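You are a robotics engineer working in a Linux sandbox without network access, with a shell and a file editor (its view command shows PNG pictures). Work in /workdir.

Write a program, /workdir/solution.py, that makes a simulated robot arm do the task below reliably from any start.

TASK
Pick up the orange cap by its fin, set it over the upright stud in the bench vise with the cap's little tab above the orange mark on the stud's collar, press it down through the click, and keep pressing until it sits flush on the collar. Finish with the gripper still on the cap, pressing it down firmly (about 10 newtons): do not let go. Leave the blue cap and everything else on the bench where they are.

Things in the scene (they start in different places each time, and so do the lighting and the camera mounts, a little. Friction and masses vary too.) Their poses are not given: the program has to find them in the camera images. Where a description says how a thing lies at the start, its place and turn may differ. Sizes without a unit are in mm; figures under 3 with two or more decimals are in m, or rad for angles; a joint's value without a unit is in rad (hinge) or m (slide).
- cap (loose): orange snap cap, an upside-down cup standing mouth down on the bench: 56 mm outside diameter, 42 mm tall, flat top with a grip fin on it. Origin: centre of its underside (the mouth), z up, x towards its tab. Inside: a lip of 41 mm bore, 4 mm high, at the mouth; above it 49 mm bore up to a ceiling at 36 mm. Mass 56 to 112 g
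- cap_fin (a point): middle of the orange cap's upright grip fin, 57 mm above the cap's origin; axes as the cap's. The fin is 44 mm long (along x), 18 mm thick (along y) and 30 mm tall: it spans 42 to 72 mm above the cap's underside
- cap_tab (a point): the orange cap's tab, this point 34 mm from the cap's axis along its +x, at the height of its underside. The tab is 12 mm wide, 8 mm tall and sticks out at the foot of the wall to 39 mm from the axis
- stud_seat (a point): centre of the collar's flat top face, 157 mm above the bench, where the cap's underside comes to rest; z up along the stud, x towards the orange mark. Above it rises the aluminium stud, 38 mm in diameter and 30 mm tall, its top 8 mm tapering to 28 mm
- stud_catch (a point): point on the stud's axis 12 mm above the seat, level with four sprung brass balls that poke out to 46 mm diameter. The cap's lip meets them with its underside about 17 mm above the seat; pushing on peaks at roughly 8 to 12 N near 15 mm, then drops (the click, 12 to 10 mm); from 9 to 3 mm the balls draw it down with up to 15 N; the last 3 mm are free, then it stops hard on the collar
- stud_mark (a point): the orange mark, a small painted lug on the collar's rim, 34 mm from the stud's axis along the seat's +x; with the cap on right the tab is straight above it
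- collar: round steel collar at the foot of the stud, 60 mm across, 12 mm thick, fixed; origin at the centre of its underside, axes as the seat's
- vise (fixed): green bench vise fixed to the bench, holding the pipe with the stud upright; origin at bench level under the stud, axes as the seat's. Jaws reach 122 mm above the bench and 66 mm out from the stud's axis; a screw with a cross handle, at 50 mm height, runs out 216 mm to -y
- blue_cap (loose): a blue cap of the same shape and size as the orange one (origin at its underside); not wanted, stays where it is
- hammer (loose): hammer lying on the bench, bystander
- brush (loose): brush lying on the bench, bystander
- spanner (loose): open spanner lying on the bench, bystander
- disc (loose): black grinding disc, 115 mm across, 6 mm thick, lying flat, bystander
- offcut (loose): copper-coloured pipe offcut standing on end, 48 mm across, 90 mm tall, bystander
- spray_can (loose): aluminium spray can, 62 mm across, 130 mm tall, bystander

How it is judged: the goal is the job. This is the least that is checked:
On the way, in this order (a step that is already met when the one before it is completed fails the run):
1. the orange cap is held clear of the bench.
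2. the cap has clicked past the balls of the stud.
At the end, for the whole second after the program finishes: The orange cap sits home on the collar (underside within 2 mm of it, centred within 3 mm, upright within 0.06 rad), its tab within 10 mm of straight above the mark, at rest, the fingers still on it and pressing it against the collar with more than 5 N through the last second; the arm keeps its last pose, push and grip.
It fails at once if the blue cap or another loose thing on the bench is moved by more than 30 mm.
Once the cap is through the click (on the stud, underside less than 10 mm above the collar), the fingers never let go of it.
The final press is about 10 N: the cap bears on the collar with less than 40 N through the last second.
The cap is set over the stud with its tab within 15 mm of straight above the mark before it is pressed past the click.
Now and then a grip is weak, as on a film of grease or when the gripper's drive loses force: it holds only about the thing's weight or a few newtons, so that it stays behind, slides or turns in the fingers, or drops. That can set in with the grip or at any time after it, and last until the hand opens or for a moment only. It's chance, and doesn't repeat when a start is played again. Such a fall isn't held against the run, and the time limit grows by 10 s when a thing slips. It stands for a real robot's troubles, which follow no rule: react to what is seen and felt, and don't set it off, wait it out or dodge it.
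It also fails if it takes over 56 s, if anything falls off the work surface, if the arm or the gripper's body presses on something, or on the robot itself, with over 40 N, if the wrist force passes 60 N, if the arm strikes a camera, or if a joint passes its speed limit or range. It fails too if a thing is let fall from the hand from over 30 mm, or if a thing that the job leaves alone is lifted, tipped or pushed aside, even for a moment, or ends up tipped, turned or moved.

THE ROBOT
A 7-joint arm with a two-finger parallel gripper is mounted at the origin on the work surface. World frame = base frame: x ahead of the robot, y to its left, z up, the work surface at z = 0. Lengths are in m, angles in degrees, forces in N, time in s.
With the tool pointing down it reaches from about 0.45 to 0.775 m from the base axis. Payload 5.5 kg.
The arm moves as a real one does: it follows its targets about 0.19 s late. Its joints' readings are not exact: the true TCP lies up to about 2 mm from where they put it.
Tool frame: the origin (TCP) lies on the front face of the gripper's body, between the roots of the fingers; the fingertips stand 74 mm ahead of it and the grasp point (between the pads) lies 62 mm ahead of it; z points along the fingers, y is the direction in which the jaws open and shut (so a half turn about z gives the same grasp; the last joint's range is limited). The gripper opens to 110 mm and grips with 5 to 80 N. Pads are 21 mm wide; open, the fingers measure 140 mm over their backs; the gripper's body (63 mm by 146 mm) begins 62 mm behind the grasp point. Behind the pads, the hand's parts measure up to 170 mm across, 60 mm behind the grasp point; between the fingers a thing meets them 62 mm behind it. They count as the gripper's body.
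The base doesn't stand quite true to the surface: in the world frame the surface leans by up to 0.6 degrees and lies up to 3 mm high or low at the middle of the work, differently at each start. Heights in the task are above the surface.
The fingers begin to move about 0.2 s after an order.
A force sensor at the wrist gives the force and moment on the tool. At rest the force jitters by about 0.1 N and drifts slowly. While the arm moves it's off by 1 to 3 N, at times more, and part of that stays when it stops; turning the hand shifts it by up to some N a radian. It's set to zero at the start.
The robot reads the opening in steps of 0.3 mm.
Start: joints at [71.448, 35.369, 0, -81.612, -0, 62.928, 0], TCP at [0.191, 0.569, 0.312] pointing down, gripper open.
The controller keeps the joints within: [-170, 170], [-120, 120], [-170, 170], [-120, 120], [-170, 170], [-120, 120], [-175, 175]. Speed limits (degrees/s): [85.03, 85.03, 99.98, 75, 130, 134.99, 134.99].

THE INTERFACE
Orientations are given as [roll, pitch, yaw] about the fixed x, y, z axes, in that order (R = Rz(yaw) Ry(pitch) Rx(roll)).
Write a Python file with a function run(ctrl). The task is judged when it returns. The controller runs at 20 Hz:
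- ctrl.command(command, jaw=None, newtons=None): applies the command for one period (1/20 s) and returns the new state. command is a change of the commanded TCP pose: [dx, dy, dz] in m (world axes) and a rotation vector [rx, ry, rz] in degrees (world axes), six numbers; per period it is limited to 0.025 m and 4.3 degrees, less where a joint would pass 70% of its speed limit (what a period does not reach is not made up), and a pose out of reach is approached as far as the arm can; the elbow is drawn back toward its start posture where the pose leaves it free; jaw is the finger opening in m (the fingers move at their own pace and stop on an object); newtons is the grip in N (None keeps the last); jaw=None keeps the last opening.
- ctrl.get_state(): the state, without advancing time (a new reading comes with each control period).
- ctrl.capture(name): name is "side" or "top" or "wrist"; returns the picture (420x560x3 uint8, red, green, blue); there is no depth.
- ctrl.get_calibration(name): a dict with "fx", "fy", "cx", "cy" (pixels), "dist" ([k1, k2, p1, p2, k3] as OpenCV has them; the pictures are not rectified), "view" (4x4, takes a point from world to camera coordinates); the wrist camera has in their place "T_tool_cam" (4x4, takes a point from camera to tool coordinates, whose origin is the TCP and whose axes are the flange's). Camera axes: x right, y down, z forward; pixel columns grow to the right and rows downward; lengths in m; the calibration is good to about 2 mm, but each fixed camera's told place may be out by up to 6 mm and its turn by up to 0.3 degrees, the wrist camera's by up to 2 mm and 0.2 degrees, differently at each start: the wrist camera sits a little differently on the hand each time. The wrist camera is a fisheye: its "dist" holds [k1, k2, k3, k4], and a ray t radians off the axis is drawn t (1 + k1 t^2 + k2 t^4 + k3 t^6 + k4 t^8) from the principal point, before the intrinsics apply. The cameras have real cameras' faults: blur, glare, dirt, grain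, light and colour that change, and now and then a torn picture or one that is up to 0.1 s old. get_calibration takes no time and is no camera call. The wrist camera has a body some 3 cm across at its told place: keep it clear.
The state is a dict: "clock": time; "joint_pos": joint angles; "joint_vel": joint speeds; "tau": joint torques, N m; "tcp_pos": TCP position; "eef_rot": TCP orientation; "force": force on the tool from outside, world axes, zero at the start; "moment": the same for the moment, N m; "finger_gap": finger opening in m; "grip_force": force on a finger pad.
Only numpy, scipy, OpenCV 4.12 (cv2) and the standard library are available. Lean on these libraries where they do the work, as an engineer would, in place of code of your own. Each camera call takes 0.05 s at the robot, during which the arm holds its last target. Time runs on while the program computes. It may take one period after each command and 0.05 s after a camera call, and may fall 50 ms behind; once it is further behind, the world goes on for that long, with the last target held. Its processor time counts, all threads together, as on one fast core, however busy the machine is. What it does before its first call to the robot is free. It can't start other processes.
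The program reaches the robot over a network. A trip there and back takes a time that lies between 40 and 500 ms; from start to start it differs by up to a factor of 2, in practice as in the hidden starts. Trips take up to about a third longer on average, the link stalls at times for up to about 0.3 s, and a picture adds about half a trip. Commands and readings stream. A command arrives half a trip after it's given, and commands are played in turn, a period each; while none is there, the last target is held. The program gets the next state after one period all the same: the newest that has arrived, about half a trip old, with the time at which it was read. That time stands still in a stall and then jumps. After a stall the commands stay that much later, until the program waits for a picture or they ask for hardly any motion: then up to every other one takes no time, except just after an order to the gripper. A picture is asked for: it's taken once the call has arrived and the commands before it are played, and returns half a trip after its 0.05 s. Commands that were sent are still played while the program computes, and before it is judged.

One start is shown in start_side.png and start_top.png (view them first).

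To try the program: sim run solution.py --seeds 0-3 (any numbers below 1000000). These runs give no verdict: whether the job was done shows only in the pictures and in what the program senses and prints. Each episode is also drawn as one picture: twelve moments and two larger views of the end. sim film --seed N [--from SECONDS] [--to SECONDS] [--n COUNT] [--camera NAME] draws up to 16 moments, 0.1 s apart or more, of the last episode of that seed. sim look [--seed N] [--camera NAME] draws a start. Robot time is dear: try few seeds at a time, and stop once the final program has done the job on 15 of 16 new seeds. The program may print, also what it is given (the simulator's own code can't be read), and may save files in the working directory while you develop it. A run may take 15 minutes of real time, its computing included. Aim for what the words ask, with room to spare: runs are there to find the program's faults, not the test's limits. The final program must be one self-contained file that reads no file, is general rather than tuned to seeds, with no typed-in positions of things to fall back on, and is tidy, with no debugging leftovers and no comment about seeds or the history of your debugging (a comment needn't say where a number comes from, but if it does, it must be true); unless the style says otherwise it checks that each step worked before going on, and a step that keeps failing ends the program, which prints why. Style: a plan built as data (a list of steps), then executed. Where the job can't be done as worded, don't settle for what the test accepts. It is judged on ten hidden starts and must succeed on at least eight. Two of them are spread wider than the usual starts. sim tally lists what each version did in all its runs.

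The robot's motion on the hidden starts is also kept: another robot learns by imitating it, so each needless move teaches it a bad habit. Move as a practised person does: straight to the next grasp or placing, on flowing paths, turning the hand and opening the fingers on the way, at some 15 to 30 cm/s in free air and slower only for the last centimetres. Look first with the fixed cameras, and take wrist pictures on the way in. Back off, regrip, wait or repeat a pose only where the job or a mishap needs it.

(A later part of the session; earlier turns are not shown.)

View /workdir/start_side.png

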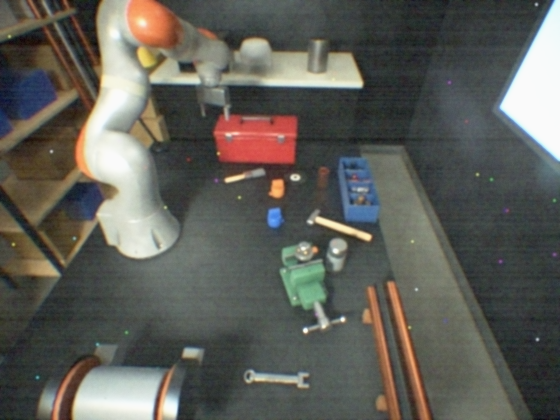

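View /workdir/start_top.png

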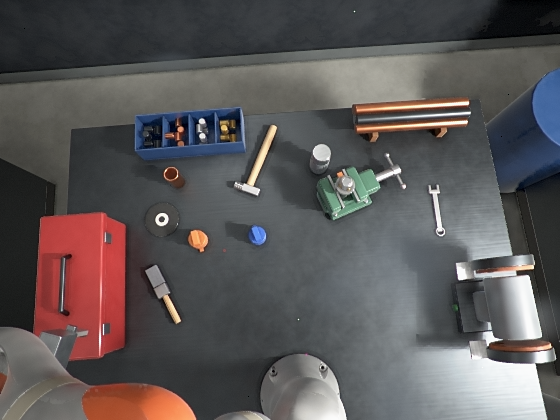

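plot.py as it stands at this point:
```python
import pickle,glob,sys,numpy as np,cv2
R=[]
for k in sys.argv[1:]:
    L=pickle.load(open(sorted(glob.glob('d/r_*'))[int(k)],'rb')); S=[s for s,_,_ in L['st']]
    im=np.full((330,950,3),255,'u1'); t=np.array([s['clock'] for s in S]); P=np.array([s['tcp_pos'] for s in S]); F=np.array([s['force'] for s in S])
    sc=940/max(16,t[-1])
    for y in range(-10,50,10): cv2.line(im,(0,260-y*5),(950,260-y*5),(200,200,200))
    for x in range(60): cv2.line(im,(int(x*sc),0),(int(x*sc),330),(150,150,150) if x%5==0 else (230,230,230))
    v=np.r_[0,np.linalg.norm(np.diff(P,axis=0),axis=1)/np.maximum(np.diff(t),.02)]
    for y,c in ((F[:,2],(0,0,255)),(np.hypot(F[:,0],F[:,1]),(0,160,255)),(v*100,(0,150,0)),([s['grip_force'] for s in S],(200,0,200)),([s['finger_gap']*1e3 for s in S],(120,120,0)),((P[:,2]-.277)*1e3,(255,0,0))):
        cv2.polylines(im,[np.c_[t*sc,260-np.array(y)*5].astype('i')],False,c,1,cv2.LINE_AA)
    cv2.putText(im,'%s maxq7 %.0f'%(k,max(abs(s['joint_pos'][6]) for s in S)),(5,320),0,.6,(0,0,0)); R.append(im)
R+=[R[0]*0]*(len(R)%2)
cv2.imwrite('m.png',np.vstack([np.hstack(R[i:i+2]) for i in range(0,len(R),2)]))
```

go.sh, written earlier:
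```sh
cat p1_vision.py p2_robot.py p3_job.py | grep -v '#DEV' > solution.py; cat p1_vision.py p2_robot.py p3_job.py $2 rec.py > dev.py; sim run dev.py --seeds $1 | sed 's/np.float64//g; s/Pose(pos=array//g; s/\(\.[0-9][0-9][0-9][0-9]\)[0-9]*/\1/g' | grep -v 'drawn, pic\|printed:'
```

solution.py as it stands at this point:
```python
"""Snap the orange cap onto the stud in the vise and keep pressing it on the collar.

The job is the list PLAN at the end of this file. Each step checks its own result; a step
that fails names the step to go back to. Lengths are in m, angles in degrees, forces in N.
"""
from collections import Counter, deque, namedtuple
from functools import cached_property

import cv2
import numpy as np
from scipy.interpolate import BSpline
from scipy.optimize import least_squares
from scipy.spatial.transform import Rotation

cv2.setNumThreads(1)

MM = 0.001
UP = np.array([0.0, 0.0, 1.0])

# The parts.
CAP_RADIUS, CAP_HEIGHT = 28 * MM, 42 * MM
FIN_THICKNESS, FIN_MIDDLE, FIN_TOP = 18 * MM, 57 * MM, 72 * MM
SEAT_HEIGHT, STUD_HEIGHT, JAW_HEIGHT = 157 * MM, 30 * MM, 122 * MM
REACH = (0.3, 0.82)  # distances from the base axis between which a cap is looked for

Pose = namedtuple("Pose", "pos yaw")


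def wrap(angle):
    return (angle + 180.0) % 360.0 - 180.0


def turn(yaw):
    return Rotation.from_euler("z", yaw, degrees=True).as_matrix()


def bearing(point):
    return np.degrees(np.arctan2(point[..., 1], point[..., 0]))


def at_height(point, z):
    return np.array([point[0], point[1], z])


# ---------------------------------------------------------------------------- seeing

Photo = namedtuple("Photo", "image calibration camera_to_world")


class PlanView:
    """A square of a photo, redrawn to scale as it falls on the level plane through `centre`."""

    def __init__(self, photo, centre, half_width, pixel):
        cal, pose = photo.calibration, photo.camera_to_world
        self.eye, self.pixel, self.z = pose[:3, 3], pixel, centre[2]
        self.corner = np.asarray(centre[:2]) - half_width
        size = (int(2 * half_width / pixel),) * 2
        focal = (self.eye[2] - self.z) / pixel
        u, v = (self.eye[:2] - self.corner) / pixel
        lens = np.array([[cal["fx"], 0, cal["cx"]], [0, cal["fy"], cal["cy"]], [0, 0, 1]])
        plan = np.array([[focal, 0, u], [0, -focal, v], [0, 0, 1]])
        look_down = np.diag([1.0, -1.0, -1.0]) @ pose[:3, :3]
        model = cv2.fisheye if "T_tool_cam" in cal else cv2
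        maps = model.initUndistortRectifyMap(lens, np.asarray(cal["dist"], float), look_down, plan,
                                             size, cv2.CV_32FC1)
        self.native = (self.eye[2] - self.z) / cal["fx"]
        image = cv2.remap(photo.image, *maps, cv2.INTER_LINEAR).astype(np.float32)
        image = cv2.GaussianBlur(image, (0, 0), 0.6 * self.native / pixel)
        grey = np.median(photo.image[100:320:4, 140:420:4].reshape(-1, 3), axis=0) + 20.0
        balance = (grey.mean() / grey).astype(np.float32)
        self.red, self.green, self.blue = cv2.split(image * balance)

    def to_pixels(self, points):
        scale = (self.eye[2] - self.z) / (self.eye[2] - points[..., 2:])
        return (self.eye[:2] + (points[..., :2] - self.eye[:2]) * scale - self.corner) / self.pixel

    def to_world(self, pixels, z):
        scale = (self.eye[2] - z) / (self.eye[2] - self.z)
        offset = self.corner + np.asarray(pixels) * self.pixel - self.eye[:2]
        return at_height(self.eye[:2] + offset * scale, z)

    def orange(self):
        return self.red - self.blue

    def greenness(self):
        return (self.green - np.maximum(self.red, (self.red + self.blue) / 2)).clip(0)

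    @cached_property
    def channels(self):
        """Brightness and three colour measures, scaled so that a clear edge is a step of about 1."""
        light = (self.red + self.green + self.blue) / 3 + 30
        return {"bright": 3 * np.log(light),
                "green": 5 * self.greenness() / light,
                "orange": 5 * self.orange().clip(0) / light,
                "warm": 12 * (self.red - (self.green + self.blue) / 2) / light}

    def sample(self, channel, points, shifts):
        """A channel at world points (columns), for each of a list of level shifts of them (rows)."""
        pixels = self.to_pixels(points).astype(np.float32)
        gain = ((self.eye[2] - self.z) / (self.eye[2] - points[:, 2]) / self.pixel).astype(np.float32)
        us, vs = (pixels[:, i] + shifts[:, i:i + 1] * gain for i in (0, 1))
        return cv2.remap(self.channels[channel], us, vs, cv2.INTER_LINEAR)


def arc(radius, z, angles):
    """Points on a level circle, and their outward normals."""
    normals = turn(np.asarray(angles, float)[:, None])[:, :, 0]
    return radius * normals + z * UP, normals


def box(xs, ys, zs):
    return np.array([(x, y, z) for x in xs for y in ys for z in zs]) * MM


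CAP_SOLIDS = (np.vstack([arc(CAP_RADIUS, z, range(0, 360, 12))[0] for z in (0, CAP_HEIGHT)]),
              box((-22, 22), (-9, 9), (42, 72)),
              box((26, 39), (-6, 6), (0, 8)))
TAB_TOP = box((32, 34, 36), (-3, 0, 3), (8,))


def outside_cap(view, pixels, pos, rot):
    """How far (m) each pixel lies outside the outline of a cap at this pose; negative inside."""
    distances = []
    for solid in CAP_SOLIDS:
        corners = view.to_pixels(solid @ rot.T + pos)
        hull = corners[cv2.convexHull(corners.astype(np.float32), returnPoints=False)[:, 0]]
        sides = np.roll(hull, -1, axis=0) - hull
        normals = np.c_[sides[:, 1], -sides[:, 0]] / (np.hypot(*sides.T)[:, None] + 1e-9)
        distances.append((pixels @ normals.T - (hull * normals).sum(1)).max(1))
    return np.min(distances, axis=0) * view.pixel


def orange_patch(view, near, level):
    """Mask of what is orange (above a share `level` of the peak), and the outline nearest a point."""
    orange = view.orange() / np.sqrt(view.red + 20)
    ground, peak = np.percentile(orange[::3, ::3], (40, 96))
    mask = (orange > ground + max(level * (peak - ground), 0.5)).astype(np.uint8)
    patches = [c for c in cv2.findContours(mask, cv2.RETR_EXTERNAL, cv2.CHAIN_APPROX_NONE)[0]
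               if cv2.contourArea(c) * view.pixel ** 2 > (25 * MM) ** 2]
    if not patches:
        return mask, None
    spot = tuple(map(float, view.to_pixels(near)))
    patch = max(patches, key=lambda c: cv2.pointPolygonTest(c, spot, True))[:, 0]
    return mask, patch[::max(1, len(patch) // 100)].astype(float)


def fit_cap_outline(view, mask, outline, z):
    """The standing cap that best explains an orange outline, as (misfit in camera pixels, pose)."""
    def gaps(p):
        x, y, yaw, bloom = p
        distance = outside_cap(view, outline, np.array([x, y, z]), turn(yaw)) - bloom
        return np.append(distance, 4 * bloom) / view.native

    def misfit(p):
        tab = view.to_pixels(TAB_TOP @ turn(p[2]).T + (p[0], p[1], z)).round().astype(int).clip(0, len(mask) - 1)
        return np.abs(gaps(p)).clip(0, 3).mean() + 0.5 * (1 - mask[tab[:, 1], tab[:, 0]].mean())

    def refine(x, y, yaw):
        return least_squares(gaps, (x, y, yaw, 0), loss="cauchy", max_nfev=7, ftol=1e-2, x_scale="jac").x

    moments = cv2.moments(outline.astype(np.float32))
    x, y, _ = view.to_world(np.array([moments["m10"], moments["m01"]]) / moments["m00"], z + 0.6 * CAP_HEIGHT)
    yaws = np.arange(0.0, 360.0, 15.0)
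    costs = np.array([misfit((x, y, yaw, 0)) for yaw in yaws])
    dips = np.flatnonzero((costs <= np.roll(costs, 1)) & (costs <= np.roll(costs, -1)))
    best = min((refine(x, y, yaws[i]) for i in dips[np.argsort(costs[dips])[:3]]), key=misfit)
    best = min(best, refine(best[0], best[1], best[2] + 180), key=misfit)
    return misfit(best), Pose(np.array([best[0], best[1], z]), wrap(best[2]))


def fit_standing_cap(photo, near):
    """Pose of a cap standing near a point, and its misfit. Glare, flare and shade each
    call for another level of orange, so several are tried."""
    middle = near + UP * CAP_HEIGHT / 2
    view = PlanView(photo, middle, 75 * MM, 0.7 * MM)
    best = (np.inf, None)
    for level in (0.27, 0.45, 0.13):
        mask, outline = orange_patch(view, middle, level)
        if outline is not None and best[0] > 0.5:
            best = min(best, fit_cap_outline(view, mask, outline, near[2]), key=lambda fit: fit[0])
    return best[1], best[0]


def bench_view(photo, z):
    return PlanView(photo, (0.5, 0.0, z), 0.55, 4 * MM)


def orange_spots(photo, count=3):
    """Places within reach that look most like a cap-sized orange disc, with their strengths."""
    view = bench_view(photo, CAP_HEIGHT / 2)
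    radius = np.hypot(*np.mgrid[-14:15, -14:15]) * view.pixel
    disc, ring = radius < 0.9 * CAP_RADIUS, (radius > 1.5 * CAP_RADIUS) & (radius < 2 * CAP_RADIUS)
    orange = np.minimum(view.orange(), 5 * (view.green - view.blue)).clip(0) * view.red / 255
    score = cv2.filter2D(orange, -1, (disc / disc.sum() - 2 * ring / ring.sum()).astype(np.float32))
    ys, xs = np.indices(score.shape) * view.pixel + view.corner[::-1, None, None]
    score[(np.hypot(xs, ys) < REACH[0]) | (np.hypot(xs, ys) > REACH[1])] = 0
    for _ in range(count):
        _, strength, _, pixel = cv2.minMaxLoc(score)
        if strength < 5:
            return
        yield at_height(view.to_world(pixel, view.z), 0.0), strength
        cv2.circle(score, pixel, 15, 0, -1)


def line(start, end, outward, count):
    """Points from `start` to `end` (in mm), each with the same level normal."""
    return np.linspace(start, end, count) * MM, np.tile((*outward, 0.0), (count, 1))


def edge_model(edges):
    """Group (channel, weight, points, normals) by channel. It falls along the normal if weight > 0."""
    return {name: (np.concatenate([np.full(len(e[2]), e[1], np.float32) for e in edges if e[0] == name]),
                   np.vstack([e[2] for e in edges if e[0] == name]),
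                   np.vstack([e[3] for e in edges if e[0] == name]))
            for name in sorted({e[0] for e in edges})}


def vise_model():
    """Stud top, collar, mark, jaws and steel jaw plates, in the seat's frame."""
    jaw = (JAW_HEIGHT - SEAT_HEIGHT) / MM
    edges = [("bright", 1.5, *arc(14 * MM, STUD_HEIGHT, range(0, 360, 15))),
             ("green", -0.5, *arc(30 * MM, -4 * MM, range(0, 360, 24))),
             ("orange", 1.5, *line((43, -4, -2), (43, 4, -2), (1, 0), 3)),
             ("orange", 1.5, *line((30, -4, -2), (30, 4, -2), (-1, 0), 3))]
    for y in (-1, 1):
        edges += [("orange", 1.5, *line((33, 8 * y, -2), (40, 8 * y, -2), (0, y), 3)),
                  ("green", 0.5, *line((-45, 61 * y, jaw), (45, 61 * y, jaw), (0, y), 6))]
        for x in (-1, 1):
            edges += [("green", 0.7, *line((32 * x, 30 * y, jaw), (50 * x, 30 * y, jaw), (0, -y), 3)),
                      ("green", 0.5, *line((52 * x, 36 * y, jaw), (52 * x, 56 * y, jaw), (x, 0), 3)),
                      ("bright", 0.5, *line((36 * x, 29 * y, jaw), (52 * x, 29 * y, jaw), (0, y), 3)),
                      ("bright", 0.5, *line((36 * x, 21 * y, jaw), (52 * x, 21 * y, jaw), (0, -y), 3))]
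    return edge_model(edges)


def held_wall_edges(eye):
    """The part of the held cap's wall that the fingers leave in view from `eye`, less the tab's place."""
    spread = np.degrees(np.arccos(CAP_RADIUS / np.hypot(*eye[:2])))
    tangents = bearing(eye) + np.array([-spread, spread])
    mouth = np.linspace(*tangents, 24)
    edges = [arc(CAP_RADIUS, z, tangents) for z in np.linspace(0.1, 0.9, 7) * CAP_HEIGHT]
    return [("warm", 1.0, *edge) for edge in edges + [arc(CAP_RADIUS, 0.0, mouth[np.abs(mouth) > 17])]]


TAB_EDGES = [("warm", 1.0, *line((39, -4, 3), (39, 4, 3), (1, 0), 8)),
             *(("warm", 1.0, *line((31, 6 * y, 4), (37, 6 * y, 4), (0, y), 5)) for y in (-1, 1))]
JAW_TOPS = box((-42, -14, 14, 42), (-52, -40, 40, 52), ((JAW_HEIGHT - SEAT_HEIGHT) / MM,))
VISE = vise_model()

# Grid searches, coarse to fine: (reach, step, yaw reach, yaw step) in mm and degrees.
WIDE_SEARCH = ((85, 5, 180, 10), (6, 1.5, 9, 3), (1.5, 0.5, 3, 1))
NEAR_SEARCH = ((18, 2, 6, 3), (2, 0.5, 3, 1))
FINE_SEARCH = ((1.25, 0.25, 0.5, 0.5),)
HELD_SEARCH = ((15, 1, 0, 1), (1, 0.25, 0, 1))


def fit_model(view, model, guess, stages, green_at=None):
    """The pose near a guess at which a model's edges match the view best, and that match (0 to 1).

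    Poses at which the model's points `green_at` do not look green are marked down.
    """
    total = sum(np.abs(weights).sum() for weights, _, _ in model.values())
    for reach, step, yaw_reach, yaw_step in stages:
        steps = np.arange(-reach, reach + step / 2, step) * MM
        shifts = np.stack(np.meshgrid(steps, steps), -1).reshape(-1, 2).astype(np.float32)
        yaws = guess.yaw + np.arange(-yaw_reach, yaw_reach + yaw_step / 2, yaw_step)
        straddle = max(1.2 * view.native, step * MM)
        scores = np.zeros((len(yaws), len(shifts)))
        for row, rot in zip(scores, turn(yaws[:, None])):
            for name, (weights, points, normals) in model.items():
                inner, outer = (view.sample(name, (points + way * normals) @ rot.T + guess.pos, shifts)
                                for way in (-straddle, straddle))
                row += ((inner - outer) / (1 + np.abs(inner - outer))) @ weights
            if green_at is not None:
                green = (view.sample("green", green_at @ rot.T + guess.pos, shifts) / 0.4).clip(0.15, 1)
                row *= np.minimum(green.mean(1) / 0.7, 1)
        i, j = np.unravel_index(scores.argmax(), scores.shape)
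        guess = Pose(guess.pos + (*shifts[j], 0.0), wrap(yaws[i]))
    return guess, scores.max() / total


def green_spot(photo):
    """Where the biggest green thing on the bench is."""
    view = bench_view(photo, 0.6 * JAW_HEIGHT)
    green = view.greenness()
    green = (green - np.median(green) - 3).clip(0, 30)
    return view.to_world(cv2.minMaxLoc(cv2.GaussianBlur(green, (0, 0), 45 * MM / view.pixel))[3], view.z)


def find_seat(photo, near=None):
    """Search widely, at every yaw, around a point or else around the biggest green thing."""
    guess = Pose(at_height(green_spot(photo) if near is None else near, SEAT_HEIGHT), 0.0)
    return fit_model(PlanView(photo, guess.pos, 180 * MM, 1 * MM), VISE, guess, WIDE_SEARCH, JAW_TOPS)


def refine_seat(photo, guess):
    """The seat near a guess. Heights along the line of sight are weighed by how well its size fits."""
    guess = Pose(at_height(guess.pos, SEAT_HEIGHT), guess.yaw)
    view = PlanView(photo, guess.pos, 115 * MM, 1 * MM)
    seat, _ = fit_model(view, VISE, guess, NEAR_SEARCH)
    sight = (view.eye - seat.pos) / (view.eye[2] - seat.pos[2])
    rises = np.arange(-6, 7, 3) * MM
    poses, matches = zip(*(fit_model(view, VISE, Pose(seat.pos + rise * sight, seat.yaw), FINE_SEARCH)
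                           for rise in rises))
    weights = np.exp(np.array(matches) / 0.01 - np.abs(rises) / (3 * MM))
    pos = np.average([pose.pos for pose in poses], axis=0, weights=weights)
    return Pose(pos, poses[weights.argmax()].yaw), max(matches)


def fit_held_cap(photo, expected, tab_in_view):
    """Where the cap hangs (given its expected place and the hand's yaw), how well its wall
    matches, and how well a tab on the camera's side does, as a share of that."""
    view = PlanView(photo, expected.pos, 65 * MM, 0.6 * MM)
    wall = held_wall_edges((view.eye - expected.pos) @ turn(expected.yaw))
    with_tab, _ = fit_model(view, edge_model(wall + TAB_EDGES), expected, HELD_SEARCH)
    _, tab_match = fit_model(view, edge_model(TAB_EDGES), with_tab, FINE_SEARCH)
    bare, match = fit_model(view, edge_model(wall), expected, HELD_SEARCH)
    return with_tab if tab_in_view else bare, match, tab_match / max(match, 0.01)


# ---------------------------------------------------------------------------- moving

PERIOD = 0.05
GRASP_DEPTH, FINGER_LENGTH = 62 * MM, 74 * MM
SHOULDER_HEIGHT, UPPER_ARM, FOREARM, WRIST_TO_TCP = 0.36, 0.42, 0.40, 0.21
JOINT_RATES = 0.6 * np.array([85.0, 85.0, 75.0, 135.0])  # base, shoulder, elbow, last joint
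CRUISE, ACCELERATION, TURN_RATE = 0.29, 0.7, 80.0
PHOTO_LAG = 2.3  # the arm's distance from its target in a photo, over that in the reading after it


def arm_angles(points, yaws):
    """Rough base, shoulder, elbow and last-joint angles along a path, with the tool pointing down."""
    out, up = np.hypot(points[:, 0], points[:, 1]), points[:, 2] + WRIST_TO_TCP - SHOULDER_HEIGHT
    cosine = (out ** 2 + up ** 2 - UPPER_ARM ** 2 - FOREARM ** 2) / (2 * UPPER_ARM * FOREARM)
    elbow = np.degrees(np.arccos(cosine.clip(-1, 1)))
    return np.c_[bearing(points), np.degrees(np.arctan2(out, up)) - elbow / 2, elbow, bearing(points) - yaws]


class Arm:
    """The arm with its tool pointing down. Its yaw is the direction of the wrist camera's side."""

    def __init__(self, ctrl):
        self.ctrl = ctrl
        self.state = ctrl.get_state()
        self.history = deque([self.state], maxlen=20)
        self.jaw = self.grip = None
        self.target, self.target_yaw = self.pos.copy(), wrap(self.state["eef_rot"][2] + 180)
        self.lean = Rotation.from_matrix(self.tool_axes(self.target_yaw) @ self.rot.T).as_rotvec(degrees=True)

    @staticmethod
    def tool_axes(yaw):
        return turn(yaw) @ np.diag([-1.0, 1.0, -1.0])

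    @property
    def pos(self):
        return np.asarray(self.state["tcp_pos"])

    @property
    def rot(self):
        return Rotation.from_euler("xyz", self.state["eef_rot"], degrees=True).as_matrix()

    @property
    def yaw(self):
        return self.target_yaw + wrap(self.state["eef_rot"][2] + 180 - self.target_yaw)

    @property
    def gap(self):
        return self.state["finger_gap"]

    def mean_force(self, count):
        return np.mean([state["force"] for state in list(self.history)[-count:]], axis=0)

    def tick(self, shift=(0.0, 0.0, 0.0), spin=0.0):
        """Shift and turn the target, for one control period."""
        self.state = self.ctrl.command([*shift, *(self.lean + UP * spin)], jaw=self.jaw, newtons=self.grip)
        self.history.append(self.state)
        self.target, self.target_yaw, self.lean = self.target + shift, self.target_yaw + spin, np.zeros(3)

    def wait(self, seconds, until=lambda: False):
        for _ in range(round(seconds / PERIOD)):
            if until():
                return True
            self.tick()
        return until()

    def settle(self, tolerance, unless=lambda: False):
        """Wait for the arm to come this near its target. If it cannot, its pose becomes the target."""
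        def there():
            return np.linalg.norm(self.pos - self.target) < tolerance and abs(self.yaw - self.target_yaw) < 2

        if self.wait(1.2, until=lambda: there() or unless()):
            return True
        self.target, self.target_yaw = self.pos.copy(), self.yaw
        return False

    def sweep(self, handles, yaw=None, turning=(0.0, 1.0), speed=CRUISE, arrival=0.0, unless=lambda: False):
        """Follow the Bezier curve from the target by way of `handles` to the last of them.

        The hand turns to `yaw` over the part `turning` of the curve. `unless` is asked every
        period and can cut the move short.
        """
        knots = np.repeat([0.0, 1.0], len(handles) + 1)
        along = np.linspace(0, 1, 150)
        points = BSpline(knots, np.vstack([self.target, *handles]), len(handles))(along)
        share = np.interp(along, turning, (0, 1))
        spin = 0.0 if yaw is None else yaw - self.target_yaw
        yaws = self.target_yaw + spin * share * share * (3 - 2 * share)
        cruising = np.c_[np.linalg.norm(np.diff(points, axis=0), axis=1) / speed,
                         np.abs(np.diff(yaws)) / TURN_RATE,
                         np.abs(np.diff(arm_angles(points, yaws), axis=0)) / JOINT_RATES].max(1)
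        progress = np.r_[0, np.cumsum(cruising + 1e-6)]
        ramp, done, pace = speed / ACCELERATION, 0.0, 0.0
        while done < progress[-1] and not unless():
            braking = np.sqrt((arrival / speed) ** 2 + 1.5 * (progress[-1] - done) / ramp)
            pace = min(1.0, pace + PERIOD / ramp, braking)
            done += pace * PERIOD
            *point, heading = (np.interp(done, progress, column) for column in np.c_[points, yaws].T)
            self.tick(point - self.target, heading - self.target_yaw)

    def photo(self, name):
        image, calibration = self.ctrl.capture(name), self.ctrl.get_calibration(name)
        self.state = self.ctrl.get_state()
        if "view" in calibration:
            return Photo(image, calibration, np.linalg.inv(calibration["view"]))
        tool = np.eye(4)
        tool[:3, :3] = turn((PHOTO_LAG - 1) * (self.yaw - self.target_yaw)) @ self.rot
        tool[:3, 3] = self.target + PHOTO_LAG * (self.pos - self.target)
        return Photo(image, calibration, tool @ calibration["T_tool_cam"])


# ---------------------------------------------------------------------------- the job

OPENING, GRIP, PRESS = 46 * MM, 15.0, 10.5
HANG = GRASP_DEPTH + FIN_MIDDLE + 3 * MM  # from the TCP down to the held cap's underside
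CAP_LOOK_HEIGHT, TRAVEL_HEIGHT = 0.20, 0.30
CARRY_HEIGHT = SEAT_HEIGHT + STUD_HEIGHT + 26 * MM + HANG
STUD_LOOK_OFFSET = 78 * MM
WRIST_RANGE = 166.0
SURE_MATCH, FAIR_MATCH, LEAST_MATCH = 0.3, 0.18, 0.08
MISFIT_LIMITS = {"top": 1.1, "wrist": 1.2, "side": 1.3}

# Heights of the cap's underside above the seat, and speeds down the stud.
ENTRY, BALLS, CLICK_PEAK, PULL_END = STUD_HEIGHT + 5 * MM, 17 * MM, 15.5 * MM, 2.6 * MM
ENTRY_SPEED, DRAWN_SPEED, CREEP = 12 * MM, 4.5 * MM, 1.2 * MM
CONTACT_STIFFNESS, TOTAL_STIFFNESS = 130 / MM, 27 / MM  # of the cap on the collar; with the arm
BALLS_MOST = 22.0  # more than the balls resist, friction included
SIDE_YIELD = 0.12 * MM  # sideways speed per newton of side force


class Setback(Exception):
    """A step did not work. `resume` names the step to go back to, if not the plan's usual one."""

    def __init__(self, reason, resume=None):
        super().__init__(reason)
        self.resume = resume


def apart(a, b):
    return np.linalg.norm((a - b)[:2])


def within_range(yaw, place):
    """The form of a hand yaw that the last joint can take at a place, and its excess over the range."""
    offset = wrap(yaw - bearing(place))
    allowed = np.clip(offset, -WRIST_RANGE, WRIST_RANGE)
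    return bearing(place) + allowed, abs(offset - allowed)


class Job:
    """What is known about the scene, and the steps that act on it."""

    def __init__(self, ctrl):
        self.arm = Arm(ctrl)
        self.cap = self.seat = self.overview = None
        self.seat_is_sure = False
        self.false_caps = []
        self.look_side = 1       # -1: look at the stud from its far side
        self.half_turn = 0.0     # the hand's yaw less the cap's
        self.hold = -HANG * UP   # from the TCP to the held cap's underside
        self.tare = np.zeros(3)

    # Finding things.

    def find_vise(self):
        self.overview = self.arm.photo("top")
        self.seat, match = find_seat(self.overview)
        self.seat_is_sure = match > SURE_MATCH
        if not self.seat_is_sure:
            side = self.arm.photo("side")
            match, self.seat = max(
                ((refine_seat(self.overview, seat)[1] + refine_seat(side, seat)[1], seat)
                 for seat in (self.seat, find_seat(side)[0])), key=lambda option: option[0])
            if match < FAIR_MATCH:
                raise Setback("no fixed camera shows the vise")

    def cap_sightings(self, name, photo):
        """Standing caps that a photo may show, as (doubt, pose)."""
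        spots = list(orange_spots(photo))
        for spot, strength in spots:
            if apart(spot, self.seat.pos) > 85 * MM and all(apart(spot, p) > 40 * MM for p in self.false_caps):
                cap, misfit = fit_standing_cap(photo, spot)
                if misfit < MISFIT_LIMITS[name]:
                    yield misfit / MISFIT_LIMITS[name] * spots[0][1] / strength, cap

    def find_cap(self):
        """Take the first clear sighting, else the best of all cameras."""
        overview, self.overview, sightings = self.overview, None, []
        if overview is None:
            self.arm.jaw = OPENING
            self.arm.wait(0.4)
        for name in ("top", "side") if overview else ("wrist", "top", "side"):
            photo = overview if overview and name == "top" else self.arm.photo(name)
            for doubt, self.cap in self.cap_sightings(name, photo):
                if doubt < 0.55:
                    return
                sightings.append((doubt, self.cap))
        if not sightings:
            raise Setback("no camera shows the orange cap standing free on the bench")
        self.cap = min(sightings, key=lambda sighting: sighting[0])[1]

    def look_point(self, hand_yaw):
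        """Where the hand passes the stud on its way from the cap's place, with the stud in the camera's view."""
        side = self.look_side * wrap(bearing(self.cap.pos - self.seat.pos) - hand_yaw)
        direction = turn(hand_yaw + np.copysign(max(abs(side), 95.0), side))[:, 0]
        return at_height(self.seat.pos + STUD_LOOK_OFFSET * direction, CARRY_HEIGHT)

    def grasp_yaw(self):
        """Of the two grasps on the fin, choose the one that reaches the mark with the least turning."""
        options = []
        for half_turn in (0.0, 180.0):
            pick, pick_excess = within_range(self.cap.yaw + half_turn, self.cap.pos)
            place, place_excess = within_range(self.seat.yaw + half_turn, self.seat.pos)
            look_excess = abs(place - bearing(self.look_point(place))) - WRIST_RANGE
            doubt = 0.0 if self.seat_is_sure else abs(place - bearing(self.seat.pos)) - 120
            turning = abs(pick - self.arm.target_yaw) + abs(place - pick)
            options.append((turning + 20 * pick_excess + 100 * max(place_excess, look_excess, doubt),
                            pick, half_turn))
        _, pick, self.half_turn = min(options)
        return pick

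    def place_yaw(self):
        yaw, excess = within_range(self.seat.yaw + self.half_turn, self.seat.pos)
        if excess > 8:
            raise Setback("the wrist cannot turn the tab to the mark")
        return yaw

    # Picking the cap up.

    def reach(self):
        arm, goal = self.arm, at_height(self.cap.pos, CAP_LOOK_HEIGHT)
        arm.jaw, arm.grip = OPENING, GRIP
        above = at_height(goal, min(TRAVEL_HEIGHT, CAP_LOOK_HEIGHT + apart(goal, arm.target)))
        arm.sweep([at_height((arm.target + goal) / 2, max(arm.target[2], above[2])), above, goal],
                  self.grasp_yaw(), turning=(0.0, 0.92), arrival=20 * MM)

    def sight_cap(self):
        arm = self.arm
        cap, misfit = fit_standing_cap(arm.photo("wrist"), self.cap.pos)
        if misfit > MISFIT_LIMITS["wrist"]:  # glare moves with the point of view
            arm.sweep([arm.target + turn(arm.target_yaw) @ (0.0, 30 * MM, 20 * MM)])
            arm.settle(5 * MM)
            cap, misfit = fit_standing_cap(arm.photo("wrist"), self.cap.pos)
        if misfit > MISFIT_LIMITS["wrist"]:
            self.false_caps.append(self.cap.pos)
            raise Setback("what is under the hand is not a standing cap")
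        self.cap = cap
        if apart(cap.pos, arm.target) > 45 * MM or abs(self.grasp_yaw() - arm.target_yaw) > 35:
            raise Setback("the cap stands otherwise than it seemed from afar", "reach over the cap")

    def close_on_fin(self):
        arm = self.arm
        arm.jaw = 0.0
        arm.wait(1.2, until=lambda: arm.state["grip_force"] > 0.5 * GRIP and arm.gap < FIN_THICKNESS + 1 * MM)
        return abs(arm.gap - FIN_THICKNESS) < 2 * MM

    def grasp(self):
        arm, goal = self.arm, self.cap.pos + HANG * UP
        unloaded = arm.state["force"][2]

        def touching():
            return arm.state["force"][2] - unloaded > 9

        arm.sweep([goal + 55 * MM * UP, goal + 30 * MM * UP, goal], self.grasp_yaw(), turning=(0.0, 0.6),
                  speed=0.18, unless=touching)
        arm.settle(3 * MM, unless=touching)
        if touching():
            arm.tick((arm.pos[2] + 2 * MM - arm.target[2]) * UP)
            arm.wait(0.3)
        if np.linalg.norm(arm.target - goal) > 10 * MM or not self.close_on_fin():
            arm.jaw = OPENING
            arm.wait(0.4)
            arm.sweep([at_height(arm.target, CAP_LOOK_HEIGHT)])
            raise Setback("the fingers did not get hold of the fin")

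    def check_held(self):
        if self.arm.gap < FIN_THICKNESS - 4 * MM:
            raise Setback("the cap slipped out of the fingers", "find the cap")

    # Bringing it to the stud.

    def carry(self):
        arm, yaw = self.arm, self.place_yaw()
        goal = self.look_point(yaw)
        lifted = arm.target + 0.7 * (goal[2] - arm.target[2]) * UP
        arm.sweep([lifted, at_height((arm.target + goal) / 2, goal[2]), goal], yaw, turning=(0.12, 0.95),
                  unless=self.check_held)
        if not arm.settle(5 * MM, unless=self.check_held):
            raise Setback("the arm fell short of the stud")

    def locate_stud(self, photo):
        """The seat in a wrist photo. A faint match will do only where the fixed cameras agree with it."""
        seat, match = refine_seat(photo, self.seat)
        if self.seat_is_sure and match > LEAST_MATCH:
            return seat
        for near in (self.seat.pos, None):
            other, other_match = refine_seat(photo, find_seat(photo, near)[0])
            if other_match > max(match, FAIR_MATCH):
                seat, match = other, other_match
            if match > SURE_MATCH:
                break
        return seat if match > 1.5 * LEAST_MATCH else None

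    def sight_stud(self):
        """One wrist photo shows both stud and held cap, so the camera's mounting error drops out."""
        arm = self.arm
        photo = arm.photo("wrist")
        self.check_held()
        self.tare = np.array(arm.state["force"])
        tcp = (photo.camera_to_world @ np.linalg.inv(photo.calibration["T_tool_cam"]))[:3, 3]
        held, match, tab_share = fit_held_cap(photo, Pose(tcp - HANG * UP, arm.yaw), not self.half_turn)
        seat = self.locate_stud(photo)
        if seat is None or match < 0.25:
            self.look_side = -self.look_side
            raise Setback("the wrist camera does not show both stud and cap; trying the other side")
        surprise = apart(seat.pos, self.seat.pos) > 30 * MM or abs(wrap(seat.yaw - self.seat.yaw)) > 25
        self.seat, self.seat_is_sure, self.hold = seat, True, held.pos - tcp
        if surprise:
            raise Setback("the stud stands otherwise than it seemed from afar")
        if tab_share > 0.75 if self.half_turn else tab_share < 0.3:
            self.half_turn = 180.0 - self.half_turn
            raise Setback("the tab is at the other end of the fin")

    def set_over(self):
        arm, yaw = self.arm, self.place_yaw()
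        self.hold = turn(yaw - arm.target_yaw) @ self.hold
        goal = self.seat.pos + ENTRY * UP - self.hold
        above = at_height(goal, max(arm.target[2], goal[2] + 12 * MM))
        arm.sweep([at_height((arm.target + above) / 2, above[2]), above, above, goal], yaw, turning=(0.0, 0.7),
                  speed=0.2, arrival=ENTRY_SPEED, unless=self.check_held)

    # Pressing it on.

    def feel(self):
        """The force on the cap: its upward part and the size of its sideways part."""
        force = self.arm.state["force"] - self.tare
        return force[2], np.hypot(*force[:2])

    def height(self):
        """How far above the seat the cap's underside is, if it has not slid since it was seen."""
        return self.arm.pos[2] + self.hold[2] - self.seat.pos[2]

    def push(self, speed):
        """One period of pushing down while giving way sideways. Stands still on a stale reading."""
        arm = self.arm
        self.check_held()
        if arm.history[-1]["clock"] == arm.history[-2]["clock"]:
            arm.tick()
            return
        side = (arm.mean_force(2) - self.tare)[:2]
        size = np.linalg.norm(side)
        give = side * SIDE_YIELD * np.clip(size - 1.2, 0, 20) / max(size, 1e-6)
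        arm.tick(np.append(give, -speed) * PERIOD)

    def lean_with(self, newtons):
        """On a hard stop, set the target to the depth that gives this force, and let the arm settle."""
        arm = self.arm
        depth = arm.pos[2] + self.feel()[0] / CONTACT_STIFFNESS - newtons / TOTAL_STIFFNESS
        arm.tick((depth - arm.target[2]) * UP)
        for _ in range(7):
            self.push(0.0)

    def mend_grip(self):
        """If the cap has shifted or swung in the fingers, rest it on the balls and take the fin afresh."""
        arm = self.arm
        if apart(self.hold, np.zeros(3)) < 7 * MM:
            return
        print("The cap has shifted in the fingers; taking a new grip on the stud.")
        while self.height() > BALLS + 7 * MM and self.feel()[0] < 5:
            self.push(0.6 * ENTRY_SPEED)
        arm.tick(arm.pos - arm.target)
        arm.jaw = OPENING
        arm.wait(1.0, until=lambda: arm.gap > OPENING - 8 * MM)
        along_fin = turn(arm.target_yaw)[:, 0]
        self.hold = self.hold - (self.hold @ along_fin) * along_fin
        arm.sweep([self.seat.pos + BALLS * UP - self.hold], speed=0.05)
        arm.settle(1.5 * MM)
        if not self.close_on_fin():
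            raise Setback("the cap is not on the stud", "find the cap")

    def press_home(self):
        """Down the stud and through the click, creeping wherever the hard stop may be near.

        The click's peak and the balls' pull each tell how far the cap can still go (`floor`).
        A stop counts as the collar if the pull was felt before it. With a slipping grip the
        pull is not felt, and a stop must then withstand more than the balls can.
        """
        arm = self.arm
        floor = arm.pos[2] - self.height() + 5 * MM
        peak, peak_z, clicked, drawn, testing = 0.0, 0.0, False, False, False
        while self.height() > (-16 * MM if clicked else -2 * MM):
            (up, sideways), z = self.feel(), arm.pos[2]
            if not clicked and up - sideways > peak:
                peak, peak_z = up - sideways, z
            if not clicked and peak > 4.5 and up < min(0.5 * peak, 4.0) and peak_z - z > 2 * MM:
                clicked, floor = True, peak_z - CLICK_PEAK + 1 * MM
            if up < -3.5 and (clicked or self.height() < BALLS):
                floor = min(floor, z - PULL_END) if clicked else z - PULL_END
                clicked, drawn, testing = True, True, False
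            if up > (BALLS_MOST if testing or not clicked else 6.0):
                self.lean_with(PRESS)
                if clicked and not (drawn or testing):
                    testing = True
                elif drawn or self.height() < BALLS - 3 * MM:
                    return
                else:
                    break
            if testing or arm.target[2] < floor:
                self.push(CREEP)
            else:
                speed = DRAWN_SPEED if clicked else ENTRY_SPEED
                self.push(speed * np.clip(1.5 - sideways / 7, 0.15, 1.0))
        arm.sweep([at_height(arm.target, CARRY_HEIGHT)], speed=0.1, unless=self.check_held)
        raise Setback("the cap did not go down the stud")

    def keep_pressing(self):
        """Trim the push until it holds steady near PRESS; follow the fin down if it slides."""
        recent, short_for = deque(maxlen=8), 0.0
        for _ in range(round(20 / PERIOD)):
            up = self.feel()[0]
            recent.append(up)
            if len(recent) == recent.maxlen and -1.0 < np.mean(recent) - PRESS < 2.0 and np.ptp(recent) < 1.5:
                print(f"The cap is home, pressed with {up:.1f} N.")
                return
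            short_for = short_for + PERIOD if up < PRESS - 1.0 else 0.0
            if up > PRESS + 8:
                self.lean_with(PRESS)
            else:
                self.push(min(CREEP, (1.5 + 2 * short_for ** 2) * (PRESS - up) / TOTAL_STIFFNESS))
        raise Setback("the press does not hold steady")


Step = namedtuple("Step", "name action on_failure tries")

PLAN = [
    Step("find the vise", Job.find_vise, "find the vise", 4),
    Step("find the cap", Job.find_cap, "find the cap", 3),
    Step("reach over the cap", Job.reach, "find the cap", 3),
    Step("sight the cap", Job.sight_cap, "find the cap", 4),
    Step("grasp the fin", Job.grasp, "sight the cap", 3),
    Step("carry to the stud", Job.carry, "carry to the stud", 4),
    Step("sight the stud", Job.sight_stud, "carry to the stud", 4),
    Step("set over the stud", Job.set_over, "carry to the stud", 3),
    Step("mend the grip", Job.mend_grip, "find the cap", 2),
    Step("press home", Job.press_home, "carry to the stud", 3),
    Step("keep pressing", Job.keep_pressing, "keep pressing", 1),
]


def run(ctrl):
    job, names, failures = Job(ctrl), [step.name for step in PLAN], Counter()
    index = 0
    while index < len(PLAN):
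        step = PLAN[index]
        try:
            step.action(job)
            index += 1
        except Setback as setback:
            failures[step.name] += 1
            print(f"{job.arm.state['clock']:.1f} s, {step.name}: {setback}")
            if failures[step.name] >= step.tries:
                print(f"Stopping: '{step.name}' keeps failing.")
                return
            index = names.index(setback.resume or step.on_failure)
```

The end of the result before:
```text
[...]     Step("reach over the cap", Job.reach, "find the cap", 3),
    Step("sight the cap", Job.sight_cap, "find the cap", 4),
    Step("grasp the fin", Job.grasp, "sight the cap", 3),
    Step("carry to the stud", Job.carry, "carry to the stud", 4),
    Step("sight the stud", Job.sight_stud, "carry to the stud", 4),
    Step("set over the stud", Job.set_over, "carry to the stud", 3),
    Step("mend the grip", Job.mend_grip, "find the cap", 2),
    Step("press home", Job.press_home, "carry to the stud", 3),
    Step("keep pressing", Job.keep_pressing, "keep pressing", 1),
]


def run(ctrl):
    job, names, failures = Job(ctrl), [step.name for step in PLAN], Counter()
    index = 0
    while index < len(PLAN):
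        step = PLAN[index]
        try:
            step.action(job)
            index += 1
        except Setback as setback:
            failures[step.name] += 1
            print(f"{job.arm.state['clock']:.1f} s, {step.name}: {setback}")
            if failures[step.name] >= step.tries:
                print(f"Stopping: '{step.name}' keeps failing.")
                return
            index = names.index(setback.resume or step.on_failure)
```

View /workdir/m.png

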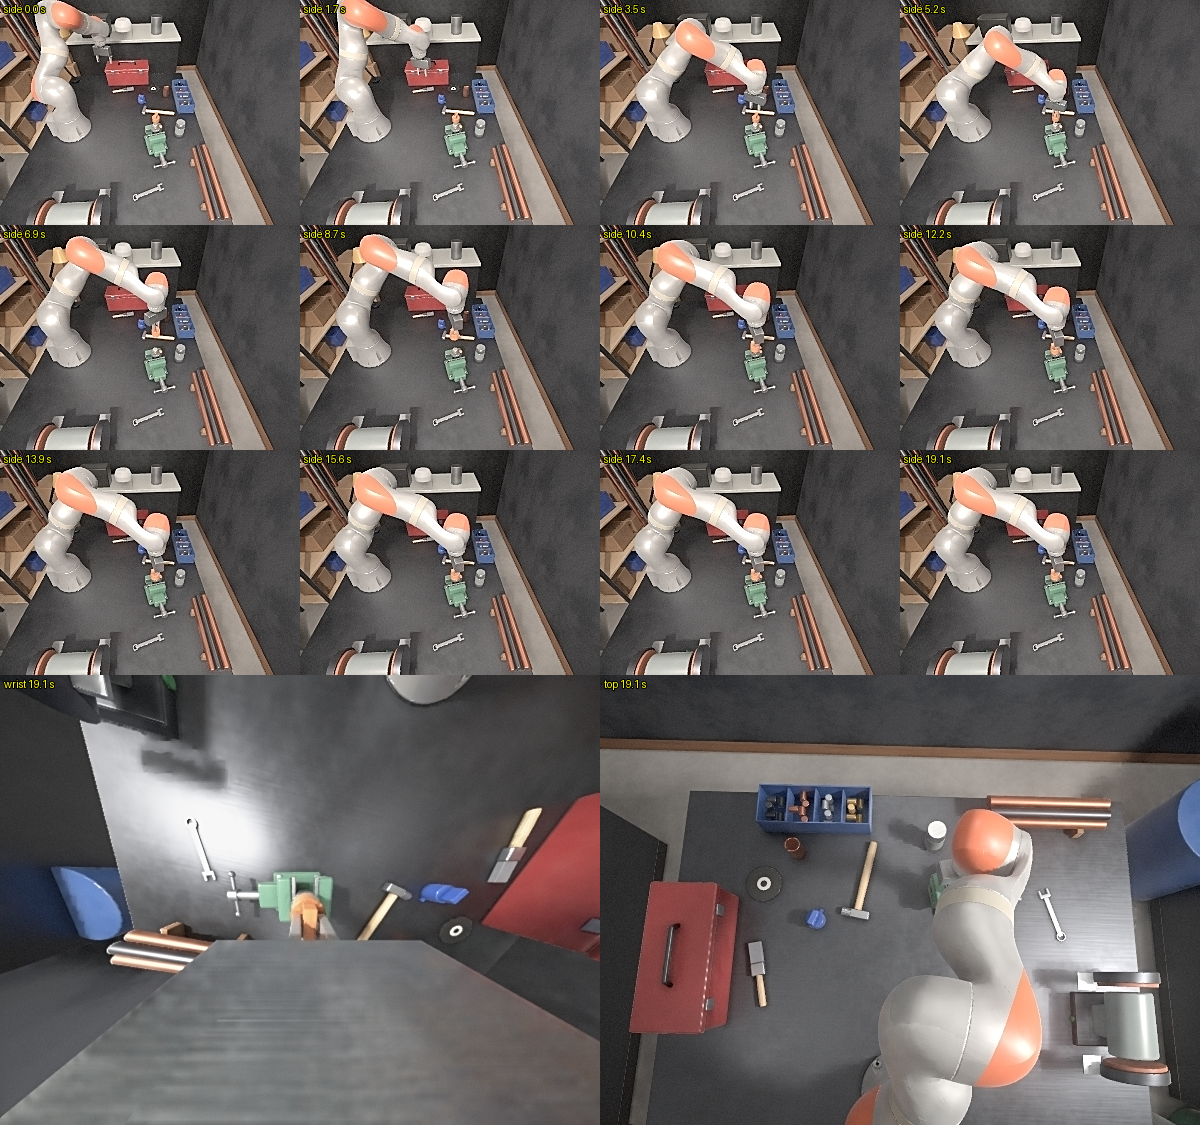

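```bash
cd /workdir; python3 - <<'E'
s=open('p1_vision.py').read()
s=s.replace("FIN_THICKNESS, FIN_MIDDLE, FIN_TOP = 18 * MM, 57 * MM, 72 * MM","FIN_THICKNESS, FIN_MIDDLE = 18 * MM, 57 * MM")
s=s.replace('''        tab = view.to_pixels(TAB_TOP @ turn(p[2]).T + (p[0], p[1], z)).round().astype(int).clip(0, len(mask) - 1)
        return np.abs(gaps(p)).clip(0, 3).mean() + 0.5 * (1 - mask[tab[:, 1], tab[:, 0]].mean())''','''        tab = view.to_pixels(TAB_TOP @ turn(p[2]).T + (p[0], p[1], z))
        us, vs = tab.round().astype(int).clip(0, len(mask) - 1).T
        tab_missing = 1 - mask[vs, us].mean()
        return np.abs(gaps(p)).clip(0, 3).mean() + 0.5 * tab_missing''')
s=s.replace("        self.native = (self.eye[2] - self.z) / cal[\"fx\"]","        self.native = (self.eye[2] - self.z) / cal[\"fx\"]  # size of a camera pixel on the plane")
s=s.replace('''    """Group (channel, weight, points, normals) by channel. It falls along the normal if weight > 0."""''','''    """Group (channel, weight, points, normals) by channel.

    A positive weight says that the channel falls along the normal, a negative one that it rises.
    """''')
open('p1_vision.py','w').write(s)
s=open('p2_robot.py').read()
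s=s.replace("GRASP_DEPTH, FINGER_LENGTH = 62 * MM, 74 * MM","GRASP_DEPTH = 62 * MM\nELBOW_ROOM = 0.47  # paths keep about this far from the base axis where their ends allow")
s=s.replace('''class Arm:''','''def midway(start, end, z):
    """A Bezier handle between two places, pushed outward if the straight way would cramp the elbow."""
    middle = (start + end)[:2] / 2
    out = np.hypot(*middle)
    lack = max(0.0, min(np.hypot(*start[:2]), np.hypot(*end[:2]), ELBOW_ROOM) - out)
    return at_height(middle * (1 + 2 * lack / out), z)


class Arm:''')
s=s.replace("        self.history = deque([self.state], maxlen=20)\n","        self.previous = self.state\n")
s=s.replace('''    def mean_force(self, count):
        return np.mean([state["force"] for state in list(self.history)[-count:]], axis=0)
''','''    @property
    def force(self):
        return np.asarray(self.state["force"])

    @property
    def stale(self):
        return self.state["clock"] == self.previous["clock"]
''')
s=s.replace("        self.state = self.ctrl.command(","        self.previous = self.state\n        self.state = self.ctrl.command(").replace("        self.history.append(self.state)\n","")
s=s.replace('''"""Shift and turn the target, for one control period."""''','''"""Shift and turn the target for one control period. The first one also sets the tool upright."""''')
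open('p2_robot.py','w').write(s)

s=open('p3_job.py').read()
s=s.replace('''            for doubt, self.cap in self.cap_sightings(name, photo):
                if doubt < 0.55:
                    return
''','''            for doubt, cap in self.cap_sightings(name, photo):
                if doubt < 0.55:
                    self.cap = cap
                    return
''').replace("sightings.append((doubt, self.cap))","sightings.append((doubt, cap))")
s=s.replace("at_height((arm.target + goal) / 2, max(arm.target[2], above[2]))","midway(arm.target, goal, max(arm.target[2], above[2]))")
s=s.replace("at_height((arm.target + goal) / 2, goal[2])","midway(arm.target, goal, goal[2])").replace("at_height((arm.target + above) / 2, above[2])","midway(arm.target, above, above[2])")
s=s.replace('arm.state["force"][2]','arm.force[2]').replace('np.array(arm.state["force"])','arm.force.copy()').replace('self.arm.state["force"] - self.tare','self.arm.force - self.tare')
s=s.replace('arm.history[-1]["clock"] == arm.history[-2]["clock"]','arm.stale').replace("(arm.mean_force(2) - self.tare)[:2]",'((arm.force + arm.previous["force"]) / 2 - self.tare)[:2]')
s=s.replace('''    def check_held(self):
        if self.arm.gap < FIN_THICKNESS - 4 * MM:
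            raise Setback("the cap slipped out of the fingers", "find the cap")
''','''    def holding(self):
        return self.arm.gap > FIN_THICKNESS - 4 * MM

    def check_held(self):
        if not self.holding():
            over_stud = apart(self.arm.pos + self.hold, self.seat.pos) < 8 * MM
            raise Setback("the cap slipped out of the fingers", "mend the grip" if over_stud else "find the cap")
''')
a=s.index("    def mend_grip"); b=s.index("    def press_home")
s=s[:a]+'''    def mend_grip(self):
        """If the grip is weak, lost or askew, let the cap rest on the balls and take the fin afresh."""
        arm = self.arm
        if self.holding() and arm.state["grip_force"] > 0.4 * GRIP and np.hypot(*self.hold[:2]) < 7.5 * MM:
            return
        print("The grip is not sound; taking a new one on the stud.")
        while self.holding() and self.height() > BALLS + 7 * MM and self.feel()[0] < 5:
            self.push(0.6 * ENTRY_SPEED)
        arm.tick(arm.pos - arm.target)
        arm.jaw = OPENING
        arm.wait(1.0, until=lambda: arm.gap > OPENING - 8 * MM)
        along_fin = turn(arm.target_yaw)[:, 0]
        self.hold = self.hold - (self.hold @ along_fin) * along_fin
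        arm.sweep([self.seat.pos + BALLS * UP - self.hold], speed=0.03, unless=lambda: self.feel()[0] > 5)
        arm.settle(1.5 * MM)
        if not self.close_on_fin():
            arm.jaw = OPENING
            arm.sweep([at_height(arm.target, CARRY_HEIGHT)])
            raise Setback("the cap is not on the stud")

'''+s[b:]
s=s.replace('''            recent.append(up)
''','''            if not self.arm.stale:
                recent.append(up)
''')
s=s.replace('''        if tab_share > 0.75 if self.half_turn else tab_share < 0.3:''','''        if (tab_share > 0.75) if self.half_turn else (tab_share < 0.3):''')
s=s.replace('''"""Where the hand passes the stud on its way from the cap's place, with the stud in the camera's view."""''','''"""A place on the way in to the stud from which the wrist camera sees it past the held cap."""''')
s=s.replace('Job.mend_grip, "find the cap", 2)','Job.mend_grip, "find the cap", 3)')
open('p3_job.py','w').write(s)
E
cat > f_slick.py <<'E'

def _p(self):
    a=self.arm; t0=a.tick; st=[0]
    def tick(*x,**k):
        if st[0]==0 and self.height()<.024: a.jaw=.0186; st[0]=1
        if st[0]==1 and RECOVER and self.height()<.001: a.jaw=0.; st[0]=2
        t0(*x,**k)
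    a.tick=tick; Job.press_home(self)
PLAN[9]=PLAN[9]._replace(action=_p)
RECOVER=False
E
echo "RECOVER=True" > f_rec.py
cat > f_onstud.py <<'E'

_n=[0]
def _p(self):
    if _n[0]==0:
        _n[0]=1; a=self.arm; a.sweep([a.target+UP*.012]); a.wait(.3); a.jaw=.022; a.wait(.5); a.jaw=0.; a.wait(.6)
    Job.press_home(self)
PLAN[9]=PLAN[9]._replace(action=_p)
E
bash go.sh 29 "f_slick.py f_after.py"; bash go.sh 30 "f_slick.py f_rec.py f_after.py"; bash go.sh 31 "f_onstud.py f_after.py";  bash go.sh 48 f_after.py; python3 plot.py -4 -3 -2 -1; python3 -m pyflakes solution.py 2>&1 | head -3
```

View /workdir/m.png

```text
seed 29: ran (18.94 s, 0.21 s of it while the program computed)
  peaks (forces smoothed over 0.04 s; joint_speed as a share of its limit): {'wrist_N': 23.72, 'joint_speed': 0.32}
    cap ([0.5507, 0.2606, 0.        ]), yaw=(24.0744)) ([0.5518, 0.2588 , 0.        ]), yaw=(36.8423)) 0.7846
    stud ([ 0.575, -0.239,  0.157]), yaw=(-14.0)) ([ 0.5744, -0.2417,  0.1603]), yaw=(-11.5)) held [ 2.9102 -0.3047  0.        ] 0.6230 1.3444 0.0
    stop 13.9 -5.9709 peak 14.2425 15.1714 True False 0.6714 1.1384 6.0005
    stop 15.1 -6.0018 peak 14.2425 15.3945 True False 0.8945 3.6120 22.4248
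    The cap is home, pressed with 9.9 N.
    after [ 9.8 10.  10.2 10.  10.  10. ]
    /workdir/d/r_1799223790119.pkl
1 run
seed 30: ran (17.65 s, 0.23 s of it while the program computed)
  peaks (forces smoothed over 0.04 s; joint_speed as a share of its limit): {'wrist_N': 24.97, 'joint_speed': 0.51}
    cap ([0.4919, 0.0269, 0.        ]), yaw=(119.5637)) ([0.4975, 0.0266, 0.        ]), yaw=(119.4428)) 0.6454
    stud ([ 0.5985, -0.1975,  0.157 ]), yaw=(6.0)) ([ 0.6048, -0.1982,  0.1591]), yaw=(6.0)) held [-0.2750 -0.2221  0.        ] 0.7492 1.1438 0.0
    stop 12.4583 -0.5447 peak 15.6864 8.0693 True False -6.4306 1.3656 8.2353
    stop 13.6583 -0.5779 peak 15.6864 8.2279 True False -6.2720 5.1712 22.6520
    The cap is home, pressed with 10.3 N.
    after [10.4 10.5 10.6 10.4 10.5 10.6]
    /workdir/d/r_1799223805512.pkl
1 run
seed 31: ran (19.14 s, 0.12 s of it while the program computed)
  peaks (forces smoothed over 0.04 s; joint_speed as a share of its limit): {'wrist_N': 21.29, 'joint_speed': 0.47}
    cap ([0.6661 , 0.1565, 0.        ]), yaw=(128.2354)) ([0.6581, 0.1548, 0.        ]), yaw=(126.7036)) 0.4040
    stud ([ 0.5155, -0.184 ,  0.157 ]), yaw=(-2.0)) ([ 0.5108, -0.1885,  0.1576]), yaw=(0.0)) held [ 2.5503 -1.4126  0.        ] 0.6671 1.2426 0.0
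    9.6 s, press home: the cap slipped out of the fingers
    The grip is not sound; taking a new one on the stud.
    stop 15.2167 1.0118 peak 14.2476 14.5340 True True -0.6125 3.6259 10.0193
    The cap is home, pressed with 11.6 N.
    after [11.6 11.3 11.5 11.6 11.4 11.3]
    /workdir/d/r_1799223821979.pkl
1 run
seed 48: ran (17.21 s, 0.12 s of it while the program computed)
  peaks (forces smoothed over 0.04 s; joint_speed as a share of its limit): {'wrist_N': 13.3, 'joint_speed': 0.54}
    cap ([ 0.5078, -0.0033,  0.        ]), yaw=(165.1883)) ([0.5057, 0.0005, 0.        ]), yaw=(164.3250)) 0.3770
    stud ([ 0.415, -0.185,  0.157]), yaw=(12.0)) ([ 0.4080, -0.1841,  0.1589]), yaw=(11.5)) held [1.2018  2.0446 0.        ] 0.7760 0.1330 180.0
    stop 13.9333 -1.0422 peak 12.0167 15.1313 True True 0.5106 1.4722 7.4323
    The cap is home, pressed with 11.4 N.
    after [11.2 10.4 10.3 10.1 10.2 10.2]
    /workdir/d/r_1799223834681.pkl
1 run
```

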